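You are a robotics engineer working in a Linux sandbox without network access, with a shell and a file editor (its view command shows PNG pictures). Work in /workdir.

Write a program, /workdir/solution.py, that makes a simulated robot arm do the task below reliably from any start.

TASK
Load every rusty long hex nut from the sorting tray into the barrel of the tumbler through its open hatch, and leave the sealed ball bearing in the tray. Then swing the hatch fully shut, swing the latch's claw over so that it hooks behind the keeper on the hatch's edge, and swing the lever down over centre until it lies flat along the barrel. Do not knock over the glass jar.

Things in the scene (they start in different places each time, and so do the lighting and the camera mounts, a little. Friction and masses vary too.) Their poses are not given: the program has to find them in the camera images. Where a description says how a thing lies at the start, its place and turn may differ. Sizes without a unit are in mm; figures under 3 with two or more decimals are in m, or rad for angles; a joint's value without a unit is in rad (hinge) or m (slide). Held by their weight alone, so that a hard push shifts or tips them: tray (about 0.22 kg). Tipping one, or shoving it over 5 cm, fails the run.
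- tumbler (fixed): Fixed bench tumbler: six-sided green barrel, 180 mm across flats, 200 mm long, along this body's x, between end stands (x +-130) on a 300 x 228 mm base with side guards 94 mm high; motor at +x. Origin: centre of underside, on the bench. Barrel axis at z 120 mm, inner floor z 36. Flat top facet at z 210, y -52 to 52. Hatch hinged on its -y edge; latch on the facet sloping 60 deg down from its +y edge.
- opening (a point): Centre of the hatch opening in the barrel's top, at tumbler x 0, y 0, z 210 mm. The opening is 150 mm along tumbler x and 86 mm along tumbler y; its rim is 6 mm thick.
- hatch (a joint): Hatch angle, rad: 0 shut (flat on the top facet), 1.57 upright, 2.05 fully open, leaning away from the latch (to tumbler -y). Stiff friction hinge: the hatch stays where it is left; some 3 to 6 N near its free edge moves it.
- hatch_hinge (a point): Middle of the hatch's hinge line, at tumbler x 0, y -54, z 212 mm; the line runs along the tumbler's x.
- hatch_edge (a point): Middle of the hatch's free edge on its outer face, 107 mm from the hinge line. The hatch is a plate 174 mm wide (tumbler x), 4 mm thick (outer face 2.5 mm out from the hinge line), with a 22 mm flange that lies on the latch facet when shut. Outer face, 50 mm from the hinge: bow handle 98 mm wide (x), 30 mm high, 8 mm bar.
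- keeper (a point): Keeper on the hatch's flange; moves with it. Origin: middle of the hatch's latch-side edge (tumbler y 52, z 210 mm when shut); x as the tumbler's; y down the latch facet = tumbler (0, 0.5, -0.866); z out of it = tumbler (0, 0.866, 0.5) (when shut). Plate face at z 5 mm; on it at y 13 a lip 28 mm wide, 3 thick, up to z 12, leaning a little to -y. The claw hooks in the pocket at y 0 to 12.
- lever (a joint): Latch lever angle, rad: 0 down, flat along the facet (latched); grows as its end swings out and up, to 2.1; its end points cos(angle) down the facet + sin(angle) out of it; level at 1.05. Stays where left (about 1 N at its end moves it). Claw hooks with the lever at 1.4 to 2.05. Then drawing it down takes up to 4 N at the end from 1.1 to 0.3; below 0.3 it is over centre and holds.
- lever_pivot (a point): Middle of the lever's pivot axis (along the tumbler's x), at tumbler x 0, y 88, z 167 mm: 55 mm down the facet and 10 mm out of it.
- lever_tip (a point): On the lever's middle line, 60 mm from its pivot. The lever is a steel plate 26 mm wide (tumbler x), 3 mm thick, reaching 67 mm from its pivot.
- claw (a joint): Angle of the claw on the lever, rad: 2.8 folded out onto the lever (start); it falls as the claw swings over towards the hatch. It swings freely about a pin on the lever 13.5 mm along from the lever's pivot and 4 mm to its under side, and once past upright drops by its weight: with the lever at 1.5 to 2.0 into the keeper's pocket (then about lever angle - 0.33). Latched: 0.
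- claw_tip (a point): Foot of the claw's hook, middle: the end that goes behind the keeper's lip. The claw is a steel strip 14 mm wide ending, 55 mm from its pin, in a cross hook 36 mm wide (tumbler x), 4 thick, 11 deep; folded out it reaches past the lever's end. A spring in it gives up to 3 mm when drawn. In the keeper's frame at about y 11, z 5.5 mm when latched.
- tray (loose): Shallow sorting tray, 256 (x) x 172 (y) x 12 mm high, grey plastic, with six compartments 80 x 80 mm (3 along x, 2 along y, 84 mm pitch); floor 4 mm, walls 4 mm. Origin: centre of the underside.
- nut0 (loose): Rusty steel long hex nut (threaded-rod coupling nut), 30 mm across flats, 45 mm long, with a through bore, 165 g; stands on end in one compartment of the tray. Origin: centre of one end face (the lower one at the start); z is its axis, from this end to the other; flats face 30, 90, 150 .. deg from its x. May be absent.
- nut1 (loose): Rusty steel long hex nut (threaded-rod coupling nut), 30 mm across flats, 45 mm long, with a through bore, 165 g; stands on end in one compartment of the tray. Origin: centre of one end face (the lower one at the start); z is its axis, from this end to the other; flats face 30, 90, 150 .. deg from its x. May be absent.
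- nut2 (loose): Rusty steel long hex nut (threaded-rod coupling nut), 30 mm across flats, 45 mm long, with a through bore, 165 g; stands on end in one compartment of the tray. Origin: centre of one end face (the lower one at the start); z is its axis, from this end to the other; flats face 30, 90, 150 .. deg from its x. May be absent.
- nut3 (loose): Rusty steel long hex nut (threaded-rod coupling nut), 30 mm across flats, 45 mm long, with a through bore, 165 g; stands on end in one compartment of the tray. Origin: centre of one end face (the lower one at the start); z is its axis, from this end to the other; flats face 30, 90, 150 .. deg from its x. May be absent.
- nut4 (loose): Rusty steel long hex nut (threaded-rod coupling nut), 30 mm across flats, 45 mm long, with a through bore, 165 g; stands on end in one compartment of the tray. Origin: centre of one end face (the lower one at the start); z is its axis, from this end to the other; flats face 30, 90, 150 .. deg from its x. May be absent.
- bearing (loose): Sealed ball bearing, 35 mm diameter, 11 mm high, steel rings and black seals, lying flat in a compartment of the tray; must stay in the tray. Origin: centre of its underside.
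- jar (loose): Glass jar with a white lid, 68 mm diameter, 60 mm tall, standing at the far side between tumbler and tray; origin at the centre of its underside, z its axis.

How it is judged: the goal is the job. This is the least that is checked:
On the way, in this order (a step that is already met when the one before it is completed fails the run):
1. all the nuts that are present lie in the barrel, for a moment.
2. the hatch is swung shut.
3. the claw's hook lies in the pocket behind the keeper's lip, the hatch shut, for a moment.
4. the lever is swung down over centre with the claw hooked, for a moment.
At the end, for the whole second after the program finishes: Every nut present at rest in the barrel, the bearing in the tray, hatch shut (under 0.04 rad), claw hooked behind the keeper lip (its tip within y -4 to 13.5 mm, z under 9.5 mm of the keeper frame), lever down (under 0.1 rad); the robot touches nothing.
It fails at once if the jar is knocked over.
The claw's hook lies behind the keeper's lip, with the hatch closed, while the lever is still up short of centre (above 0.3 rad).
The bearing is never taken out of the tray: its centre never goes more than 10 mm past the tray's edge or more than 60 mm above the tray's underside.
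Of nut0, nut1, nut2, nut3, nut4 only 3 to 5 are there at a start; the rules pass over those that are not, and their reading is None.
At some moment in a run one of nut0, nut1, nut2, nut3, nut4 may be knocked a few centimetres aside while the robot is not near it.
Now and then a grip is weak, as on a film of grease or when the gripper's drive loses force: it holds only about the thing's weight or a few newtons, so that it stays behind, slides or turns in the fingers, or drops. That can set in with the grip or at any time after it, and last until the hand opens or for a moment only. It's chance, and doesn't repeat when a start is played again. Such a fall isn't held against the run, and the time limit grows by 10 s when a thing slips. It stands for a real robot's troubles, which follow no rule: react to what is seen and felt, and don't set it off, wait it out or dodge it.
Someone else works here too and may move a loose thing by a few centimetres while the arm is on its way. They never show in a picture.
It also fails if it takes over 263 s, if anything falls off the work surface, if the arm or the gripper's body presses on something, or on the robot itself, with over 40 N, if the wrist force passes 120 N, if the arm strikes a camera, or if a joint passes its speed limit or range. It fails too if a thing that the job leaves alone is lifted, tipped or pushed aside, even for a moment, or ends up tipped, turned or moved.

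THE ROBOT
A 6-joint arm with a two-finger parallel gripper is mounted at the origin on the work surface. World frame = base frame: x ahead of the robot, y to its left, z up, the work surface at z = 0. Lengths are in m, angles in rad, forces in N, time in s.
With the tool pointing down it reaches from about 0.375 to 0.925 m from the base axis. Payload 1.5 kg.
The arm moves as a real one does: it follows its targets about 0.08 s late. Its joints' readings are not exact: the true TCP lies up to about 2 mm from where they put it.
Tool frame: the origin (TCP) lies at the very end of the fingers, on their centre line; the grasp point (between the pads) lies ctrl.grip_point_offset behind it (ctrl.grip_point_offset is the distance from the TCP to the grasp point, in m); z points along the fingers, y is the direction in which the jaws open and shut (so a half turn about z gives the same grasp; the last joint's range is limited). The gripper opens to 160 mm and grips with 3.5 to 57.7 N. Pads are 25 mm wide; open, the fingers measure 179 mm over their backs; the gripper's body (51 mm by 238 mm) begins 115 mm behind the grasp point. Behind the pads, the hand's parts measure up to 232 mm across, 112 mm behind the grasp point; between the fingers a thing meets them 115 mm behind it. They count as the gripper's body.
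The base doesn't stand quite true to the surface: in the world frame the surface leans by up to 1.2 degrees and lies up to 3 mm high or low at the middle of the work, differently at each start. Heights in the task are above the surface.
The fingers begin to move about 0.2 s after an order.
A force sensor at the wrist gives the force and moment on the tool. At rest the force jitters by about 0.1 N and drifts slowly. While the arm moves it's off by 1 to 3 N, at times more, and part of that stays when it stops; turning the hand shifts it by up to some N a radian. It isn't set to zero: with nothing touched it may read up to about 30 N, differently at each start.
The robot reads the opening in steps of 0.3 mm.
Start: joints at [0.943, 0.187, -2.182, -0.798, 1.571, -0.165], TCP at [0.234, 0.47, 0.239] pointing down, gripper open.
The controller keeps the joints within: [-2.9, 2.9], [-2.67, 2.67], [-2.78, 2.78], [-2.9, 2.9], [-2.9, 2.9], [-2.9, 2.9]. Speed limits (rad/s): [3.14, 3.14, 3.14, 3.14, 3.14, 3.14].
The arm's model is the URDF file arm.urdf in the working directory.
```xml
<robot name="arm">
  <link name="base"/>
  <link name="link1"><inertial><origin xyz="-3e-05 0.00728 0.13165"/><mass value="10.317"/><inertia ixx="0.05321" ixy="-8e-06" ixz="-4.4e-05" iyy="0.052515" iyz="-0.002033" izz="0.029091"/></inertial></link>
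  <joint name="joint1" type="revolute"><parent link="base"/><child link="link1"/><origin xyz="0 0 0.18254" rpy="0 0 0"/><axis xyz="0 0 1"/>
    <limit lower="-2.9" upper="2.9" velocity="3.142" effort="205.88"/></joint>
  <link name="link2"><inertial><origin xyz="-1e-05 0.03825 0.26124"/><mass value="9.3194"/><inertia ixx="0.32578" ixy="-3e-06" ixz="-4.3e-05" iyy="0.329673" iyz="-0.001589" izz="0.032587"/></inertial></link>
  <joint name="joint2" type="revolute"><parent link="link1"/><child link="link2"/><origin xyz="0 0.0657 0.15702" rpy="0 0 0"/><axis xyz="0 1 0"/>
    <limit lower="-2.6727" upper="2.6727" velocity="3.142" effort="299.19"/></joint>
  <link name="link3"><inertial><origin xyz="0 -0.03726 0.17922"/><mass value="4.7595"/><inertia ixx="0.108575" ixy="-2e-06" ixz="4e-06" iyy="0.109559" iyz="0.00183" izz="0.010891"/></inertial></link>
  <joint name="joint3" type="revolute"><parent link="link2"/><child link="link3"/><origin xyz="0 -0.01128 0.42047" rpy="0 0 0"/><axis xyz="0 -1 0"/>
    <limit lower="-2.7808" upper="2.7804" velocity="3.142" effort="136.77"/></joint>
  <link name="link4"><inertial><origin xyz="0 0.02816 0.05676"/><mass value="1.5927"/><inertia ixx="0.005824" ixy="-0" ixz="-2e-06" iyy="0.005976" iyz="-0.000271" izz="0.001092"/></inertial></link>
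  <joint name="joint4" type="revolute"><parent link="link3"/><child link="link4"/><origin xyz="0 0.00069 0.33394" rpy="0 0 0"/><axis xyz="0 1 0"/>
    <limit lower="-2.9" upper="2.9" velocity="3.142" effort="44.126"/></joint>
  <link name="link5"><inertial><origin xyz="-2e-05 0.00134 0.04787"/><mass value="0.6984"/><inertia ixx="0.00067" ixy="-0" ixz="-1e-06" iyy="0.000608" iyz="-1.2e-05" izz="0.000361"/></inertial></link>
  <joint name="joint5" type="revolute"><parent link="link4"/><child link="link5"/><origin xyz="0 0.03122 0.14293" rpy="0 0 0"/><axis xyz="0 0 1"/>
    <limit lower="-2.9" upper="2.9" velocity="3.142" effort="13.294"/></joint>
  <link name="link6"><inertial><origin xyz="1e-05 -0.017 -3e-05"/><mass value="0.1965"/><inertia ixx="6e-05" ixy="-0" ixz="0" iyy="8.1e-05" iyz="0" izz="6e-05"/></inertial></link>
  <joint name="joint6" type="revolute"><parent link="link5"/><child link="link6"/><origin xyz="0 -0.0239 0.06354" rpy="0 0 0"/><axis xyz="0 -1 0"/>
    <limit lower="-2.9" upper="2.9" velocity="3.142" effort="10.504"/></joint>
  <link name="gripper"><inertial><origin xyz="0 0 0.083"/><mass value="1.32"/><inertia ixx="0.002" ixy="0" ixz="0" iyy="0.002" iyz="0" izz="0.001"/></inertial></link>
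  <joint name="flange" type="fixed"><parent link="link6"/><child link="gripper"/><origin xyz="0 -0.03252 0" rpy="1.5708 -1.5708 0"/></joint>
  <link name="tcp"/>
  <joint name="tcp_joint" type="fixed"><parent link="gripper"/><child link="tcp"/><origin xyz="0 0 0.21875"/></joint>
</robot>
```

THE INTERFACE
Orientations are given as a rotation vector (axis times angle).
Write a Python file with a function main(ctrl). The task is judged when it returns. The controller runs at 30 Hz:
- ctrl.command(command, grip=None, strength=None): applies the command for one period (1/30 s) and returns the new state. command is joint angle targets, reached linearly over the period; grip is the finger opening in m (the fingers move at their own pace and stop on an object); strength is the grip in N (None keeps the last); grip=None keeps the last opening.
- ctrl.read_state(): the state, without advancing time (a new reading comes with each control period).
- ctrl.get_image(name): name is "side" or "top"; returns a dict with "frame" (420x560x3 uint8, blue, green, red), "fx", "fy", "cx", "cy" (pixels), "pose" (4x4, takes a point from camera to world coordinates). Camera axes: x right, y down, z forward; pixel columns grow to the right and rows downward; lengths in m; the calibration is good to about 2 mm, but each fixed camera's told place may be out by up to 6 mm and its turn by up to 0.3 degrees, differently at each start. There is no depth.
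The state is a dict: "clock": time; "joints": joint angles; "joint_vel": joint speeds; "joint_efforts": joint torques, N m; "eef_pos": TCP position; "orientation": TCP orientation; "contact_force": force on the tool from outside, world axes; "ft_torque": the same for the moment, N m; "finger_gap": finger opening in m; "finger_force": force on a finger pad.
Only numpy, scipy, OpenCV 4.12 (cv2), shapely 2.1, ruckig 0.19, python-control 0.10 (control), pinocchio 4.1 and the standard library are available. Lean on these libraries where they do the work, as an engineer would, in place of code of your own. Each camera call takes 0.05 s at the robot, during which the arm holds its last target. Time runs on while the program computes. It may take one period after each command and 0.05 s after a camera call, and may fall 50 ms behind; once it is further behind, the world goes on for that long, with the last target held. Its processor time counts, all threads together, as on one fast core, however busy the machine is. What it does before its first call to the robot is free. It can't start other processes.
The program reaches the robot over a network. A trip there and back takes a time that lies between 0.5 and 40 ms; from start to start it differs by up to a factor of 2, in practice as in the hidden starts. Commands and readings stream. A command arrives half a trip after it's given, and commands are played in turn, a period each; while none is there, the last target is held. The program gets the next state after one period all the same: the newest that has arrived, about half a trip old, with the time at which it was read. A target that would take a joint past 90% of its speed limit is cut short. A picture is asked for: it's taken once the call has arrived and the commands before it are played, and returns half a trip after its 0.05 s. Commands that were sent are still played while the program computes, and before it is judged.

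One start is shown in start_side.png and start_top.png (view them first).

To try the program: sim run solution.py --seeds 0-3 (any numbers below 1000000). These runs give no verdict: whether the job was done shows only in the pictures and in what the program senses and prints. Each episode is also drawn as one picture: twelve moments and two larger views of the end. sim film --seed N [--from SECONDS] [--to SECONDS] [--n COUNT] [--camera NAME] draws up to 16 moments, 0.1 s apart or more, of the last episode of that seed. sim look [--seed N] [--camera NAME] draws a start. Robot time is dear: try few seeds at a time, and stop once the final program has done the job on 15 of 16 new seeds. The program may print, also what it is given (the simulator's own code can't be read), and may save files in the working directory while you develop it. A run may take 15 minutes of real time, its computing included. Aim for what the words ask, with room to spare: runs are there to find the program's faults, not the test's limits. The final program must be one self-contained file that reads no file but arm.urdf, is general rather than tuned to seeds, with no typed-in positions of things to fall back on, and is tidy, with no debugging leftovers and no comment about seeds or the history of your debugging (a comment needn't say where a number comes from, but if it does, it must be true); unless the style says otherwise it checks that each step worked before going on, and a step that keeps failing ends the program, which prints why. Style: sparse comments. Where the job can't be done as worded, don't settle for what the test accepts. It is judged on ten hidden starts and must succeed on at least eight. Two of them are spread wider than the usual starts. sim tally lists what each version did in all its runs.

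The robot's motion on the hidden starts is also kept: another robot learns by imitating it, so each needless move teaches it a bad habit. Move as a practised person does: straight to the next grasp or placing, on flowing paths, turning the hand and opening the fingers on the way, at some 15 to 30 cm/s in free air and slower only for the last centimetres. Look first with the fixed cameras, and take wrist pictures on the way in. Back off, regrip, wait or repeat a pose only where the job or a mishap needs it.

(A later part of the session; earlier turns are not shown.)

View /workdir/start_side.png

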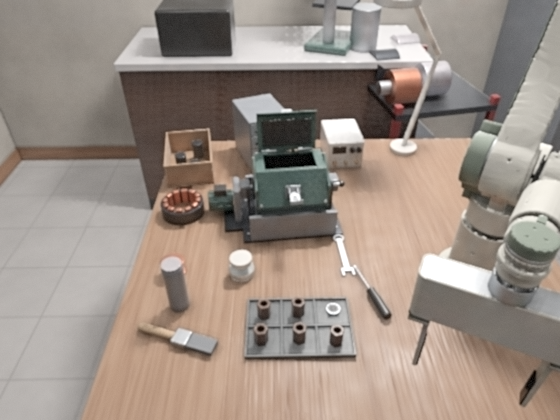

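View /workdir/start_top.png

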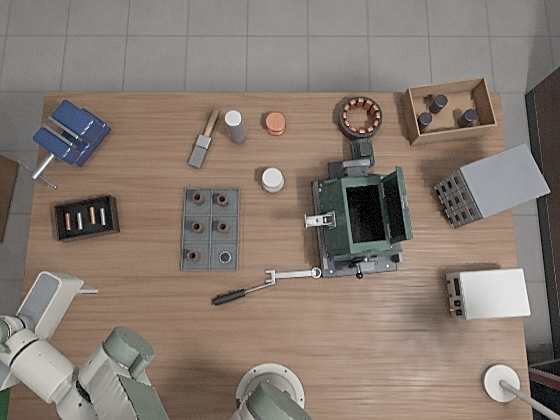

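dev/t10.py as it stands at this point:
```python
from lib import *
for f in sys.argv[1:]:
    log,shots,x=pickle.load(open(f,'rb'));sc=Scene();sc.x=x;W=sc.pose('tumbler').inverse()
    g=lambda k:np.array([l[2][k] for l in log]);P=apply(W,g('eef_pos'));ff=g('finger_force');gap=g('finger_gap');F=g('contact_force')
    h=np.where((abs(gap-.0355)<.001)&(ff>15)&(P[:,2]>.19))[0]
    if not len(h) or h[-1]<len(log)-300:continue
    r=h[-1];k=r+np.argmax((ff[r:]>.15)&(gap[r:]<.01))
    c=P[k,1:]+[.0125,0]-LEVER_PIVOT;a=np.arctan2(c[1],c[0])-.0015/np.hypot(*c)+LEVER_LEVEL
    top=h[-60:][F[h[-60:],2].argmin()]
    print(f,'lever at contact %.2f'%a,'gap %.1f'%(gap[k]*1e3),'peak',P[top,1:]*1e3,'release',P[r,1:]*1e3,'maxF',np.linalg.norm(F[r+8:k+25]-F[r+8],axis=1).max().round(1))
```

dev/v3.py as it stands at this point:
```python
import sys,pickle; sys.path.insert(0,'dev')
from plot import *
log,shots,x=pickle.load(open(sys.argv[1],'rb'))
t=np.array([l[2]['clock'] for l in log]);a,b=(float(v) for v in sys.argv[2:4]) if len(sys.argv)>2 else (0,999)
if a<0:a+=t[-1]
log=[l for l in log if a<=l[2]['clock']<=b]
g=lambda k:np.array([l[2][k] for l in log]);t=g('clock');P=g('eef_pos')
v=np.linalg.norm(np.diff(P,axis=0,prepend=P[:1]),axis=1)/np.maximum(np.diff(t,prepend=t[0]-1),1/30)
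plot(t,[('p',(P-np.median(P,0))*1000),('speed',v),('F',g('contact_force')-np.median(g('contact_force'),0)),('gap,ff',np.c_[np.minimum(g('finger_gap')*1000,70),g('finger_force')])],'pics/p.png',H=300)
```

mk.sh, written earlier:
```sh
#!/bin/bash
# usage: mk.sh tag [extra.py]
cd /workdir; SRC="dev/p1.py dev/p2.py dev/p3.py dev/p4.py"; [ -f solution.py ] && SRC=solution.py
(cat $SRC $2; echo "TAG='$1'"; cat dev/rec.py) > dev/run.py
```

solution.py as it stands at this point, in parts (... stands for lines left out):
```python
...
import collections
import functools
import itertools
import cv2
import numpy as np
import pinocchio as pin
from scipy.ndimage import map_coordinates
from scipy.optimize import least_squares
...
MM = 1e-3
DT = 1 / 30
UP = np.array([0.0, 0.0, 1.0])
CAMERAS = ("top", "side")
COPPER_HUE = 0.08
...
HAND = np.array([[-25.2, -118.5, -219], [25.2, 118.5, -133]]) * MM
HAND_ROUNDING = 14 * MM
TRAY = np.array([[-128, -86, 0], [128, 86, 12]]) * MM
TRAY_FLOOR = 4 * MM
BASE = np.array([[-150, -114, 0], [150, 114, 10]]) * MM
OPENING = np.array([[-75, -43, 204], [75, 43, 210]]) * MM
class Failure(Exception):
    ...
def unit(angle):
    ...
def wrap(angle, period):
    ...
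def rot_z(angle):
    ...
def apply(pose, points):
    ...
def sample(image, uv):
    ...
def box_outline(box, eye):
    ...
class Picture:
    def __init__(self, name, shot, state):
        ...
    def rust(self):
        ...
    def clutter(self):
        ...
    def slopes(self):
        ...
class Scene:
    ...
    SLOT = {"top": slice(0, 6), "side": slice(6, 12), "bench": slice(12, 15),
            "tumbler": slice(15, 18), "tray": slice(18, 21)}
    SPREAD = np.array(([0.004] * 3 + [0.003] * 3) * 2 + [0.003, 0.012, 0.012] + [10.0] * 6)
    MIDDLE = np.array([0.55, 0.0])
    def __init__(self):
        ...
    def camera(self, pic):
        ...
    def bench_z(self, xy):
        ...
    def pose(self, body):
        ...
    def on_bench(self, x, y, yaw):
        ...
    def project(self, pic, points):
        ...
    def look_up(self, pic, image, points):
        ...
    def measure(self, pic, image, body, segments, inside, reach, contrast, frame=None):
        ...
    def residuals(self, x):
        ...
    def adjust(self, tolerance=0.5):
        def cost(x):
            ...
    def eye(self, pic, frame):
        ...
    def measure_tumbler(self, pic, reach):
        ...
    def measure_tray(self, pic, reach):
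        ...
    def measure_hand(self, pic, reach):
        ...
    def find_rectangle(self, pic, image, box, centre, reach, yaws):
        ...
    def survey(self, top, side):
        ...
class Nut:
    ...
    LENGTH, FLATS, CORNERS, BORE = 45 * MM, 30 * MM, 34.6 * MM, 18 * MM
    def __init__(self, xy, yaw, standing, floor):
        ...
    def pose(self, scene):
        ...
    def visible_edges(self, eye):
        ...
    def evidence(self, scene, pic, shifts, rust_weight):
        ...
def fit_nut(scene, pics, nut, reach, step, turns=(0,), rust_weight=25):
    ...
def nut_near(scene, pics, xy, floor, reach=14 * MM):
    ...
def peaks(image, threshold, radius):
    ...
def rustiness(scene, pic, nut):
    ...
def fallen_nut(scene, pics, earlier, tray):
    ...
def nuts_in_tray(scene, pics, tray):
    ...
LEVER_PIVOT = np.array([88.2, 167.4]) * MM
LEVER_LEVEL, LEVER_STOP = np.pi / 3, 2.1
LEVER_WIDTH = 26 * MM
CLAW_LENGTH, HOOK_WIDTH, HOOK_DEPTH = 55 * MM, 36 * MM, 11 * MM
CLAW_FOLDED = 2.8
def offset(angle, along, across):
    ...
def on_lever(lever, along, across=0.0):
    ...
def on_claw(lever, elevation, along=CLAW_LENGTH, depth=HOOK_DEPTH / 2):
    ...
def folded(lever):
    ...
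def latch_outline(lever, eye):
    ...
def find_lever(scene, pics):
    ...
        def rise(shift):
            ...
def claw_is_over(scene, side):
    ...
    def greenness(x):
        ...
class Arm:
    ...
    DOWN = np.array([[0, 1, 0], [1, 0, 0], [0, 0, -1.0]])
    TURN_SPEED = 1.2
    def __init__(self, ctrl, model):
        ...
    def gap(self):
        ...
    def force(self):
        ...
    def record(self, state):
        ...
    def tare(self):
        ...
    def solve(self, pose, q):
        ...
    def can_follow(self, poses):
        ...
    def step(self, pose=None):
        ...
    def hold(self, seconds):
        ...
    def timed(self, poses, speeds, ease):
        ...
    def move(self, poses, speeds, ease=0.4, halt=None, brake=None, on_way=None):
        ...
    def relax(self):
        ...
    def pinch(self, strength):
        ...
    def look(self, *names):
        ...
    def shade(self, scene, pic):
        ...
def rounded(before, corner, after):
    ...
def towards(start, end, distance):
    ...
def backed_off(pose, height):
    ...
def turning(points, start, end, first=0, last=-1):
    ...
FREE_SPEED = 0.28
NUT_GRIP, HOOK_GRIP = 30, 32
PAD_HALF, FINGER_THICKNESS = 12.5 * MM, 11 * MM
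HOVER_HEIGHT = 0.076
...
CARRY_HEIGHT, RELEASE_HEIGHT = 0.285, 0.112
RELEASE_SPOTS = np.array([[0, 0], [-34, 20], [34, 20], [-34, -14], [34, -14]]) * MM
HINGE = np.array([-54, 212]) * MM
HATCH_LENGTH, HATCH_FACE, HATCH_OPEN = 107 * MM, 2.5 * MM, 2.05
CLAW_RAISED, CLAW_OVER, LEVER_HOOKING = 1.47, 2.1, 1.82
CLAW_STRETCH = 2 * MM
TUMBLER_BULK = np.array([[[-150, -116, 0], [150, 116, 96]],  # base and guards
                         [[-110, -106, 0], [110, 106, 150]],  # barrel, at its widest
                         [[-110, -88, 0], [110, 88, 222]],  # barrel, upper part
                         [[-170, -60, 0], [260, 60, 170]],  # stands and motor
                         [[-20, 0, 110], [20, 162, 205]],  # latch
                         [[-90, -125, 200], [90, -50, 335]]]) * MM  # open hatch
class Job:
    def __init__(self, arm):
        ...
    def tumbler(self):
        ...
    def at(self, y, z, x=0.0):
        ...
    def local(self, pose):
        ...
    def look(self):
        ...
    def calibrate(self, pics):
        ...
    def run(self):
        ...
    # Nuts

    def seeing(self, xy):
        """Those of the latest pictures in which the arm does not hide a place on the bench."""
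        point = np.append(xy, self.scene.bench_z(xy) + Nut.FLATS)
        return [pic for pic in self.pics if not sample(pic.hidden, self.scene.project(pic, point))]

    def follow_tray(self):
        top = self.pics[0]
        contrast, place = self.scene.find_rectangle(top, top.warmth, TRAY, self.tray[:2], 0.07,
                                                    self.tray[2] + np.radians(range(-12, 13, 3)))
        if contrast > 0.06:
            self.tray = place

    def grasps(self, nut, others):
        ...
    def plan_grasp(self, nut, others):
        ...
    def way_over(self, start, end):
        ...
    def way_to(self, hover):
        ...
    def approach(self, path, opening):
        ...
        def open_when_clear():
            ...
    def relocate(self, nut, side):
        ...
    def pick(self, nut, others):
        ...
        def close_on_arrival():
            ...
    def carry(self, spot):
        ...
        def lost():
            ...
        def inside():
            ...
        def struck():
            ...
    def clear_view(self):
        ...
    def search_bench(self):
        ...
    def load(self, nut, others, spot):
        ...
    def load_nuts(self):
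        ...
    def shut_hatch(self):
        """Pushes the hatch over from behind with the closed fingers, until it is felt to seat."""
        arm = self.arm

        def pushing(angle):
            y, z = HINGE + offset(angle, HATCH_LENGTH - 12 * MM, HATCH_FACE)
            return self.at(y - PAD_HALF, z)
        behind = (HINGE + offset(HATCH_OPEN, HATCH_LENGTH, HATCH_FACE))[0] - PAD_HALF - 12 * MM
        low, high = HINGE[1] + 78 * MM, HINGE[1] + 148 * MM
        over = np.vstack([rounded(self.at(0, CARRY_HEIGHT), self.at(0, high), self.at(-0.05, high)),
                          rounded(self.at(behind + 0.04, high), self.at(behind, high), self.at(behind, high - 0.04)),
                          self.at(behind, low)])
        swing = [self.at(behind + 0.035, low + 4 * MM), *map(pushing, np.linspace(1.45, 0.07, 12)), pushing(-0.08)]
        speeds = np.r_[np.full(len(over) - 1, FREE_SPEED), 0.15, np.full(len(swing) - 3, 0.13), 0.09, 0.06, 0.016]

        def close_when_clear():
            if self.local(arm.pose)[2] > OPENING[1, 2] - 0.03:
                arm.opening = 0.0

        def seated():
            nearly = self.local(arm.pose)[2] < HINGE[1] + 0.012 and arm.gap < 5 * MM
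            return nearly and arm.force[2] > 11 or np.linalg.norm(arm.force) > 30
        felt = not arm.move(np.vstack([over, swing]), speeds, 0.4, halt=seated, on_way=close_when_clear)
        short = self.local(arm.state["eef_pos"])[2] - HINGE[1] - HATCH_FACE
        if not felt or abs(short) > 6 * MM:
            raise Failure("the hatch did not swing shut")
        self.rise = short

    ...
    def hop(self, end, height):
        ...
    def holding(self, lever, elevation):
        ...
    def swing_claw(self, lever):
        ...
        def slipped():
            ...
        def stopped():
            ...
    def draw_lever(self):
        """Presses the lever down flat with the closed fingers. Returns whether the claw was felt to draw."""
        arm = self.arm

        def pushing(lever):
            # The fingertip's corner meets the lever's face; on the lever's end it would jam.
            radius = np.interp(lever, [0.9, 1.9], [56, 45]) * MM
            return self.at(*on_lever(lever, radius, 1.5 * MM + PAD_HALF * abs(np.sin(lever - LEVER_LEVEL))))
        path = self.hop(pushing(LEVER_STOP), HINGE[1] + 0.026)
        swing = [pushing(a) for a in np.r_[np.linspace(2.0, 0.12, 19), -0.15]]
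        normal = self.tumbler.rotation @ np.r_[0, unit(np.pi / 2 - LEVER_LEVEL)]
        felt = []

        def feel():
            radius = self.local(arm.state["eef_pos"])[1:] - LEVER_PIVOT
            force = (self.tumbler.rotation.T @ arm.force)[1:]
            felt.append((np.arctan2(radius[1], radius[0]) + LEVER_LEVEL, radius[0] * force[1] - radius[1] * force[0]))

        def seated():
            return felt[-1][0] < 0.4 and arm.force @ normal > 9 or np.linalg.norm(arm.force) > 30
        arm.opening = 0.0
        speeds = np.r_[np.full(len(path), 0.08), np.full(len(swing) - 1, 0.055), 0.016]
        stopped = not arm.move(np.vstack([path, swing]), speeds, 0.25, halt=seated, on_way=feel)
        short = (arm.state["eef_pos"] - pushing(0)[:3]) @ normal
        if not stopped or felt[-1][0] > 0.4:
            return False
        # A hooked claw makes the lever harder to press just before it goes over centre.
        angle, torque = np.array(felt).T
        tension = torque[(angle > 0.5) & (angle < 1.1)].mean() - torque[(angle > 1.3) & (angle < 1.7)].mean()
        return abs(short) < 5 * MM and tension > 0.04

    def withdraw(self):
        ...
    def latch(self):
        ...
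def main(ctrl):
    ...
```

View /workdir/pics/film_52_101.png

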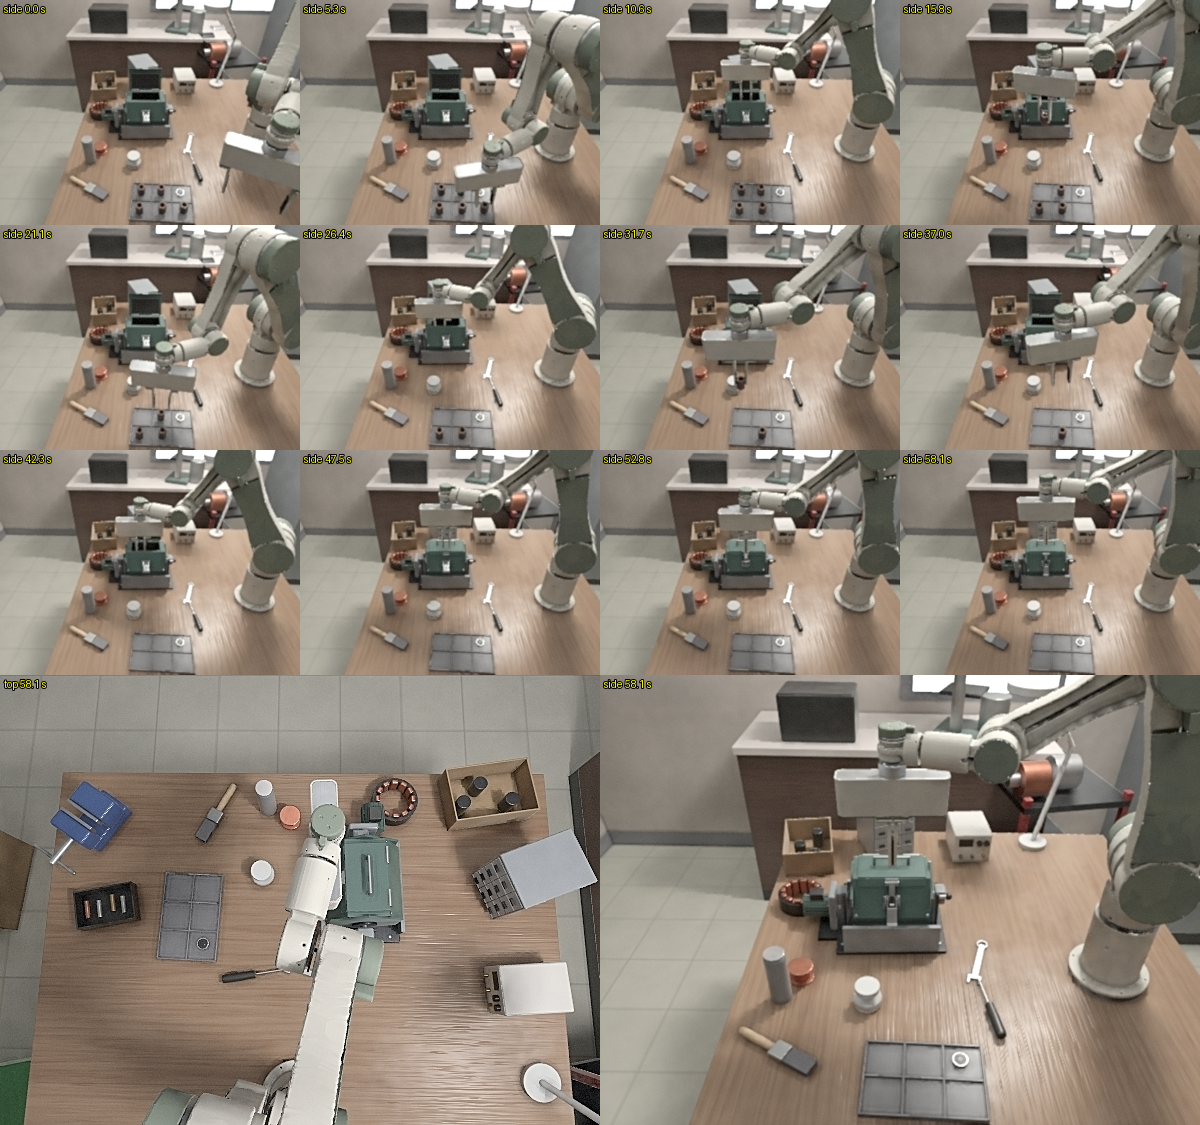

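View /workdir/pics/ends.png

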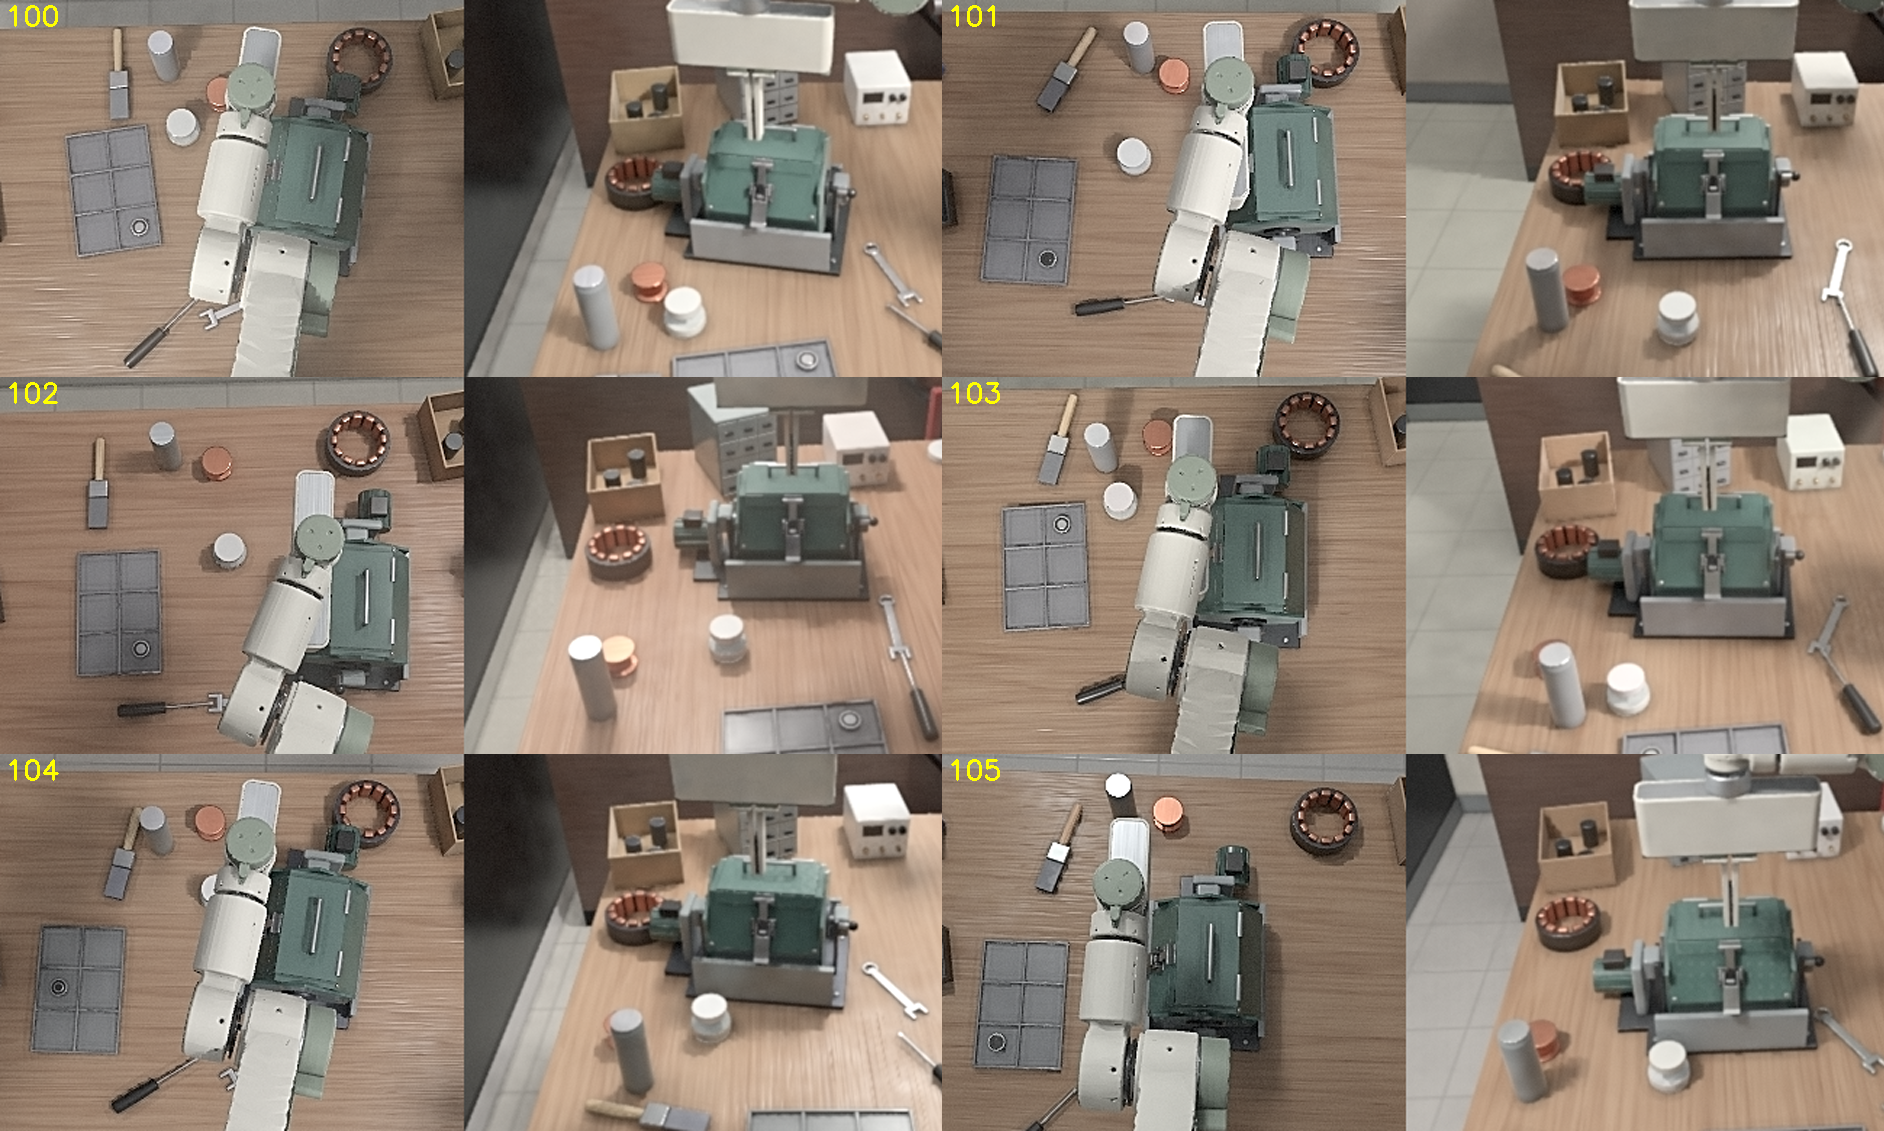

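```bash
cd /workdir; python - <<'E'
exec(open('dev/ed.py').read())
sub('        """Those of the latest pictures in which',"    def follow_tray",'''        """Those of the latest pictures that show a place on the bench."""
        point = np.append(xy, self.scene.bench_z(xy) + Nut.FLATS / 2).reshape(1, 1, 3)
        return [pic for pic in self.pics if np.isfinite(self.scene.look_up(pic, pic.light, point)).all()]

''')
rep("0.09, 0.06, 0.016]","0.09, 0.06, 0.011]")
rep("pushing, np.linspace(1.45, 0.07, 12))","pushing, np.linspace(1.45, 0.06, 12))")
rep("nearly and arm.force[2] > 11","nearly and arm.force[2] > 10")
rep("0.055), 0.016]","0.055), 0.013]")
rep("np.linspace(2.0, 0.12, 19)","np.linspace(2.0, 0.1, 19)")
save()
E
dev/mk.sh h; sim run dev/run.py --seeds 104,105,18 | grep -v drawn; python dev/t10.py data/run_*_h.pkl; python dev/v3.py $(ls -t data/run_*_h.pkl | head -1)
```

View /workdir/pics/p.png

```text
seed 104: ran (46.93 s, 0.92 s of it while the program computed)
  peaks (forces smoothed over 0.04 s; joint_speed as a share of its limit): {'wrist_N': 26.94, 'joint_speed': 0.36}; upsets: ['nut0 knocked at 27.2 s']
  printed:
    The nuts are loaded and the hatch is latched.
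    data/run_3420000_h.pkl
seed 105: ran (43.99 s, 0.85 s of it while the program computed)
  peaks (forces smoothed over 0.04 s; joint_speed as a share of its limit): {'wrist_N': 27.25, 'joint_speed': 0.41}; upsets: ['nut2 knocked at 27.3 s']
  printed:
    The nuts are loaded and the hatch is latched.
    data/run_3141887_h.pkl
seed 18: ran (46.74 s, 0.85 s of it while the program computed)
  peaks (forces smoothed over 0.04 s; joint_speed as a share of its limit): {'wrist_N': 26.22, 'joint_speed': 0.45}; upsets: ['nut1 knocked at 7.5 s']
  printed:
    The nuts are loaded and the hatch is latched.
    data/run_2944429_h.pkl
3 run
data/run_2944429_h.pkl lever at contact 1.86 gap 0.3 peak [109.56 224.61] release [ 78.28 217.23] maxF 4.2
data/run_3141887_h.pkl lever at contact 1.71 gap 0.3 peak [111.   220.41] release [ 80.41 211.67] maxF 7.4
data/run_3420000_h.pkl lever at contact 1.71 gap 0.3 peak [110.44 220.75] release [ 79.31 212.14] maxF 6.7
```

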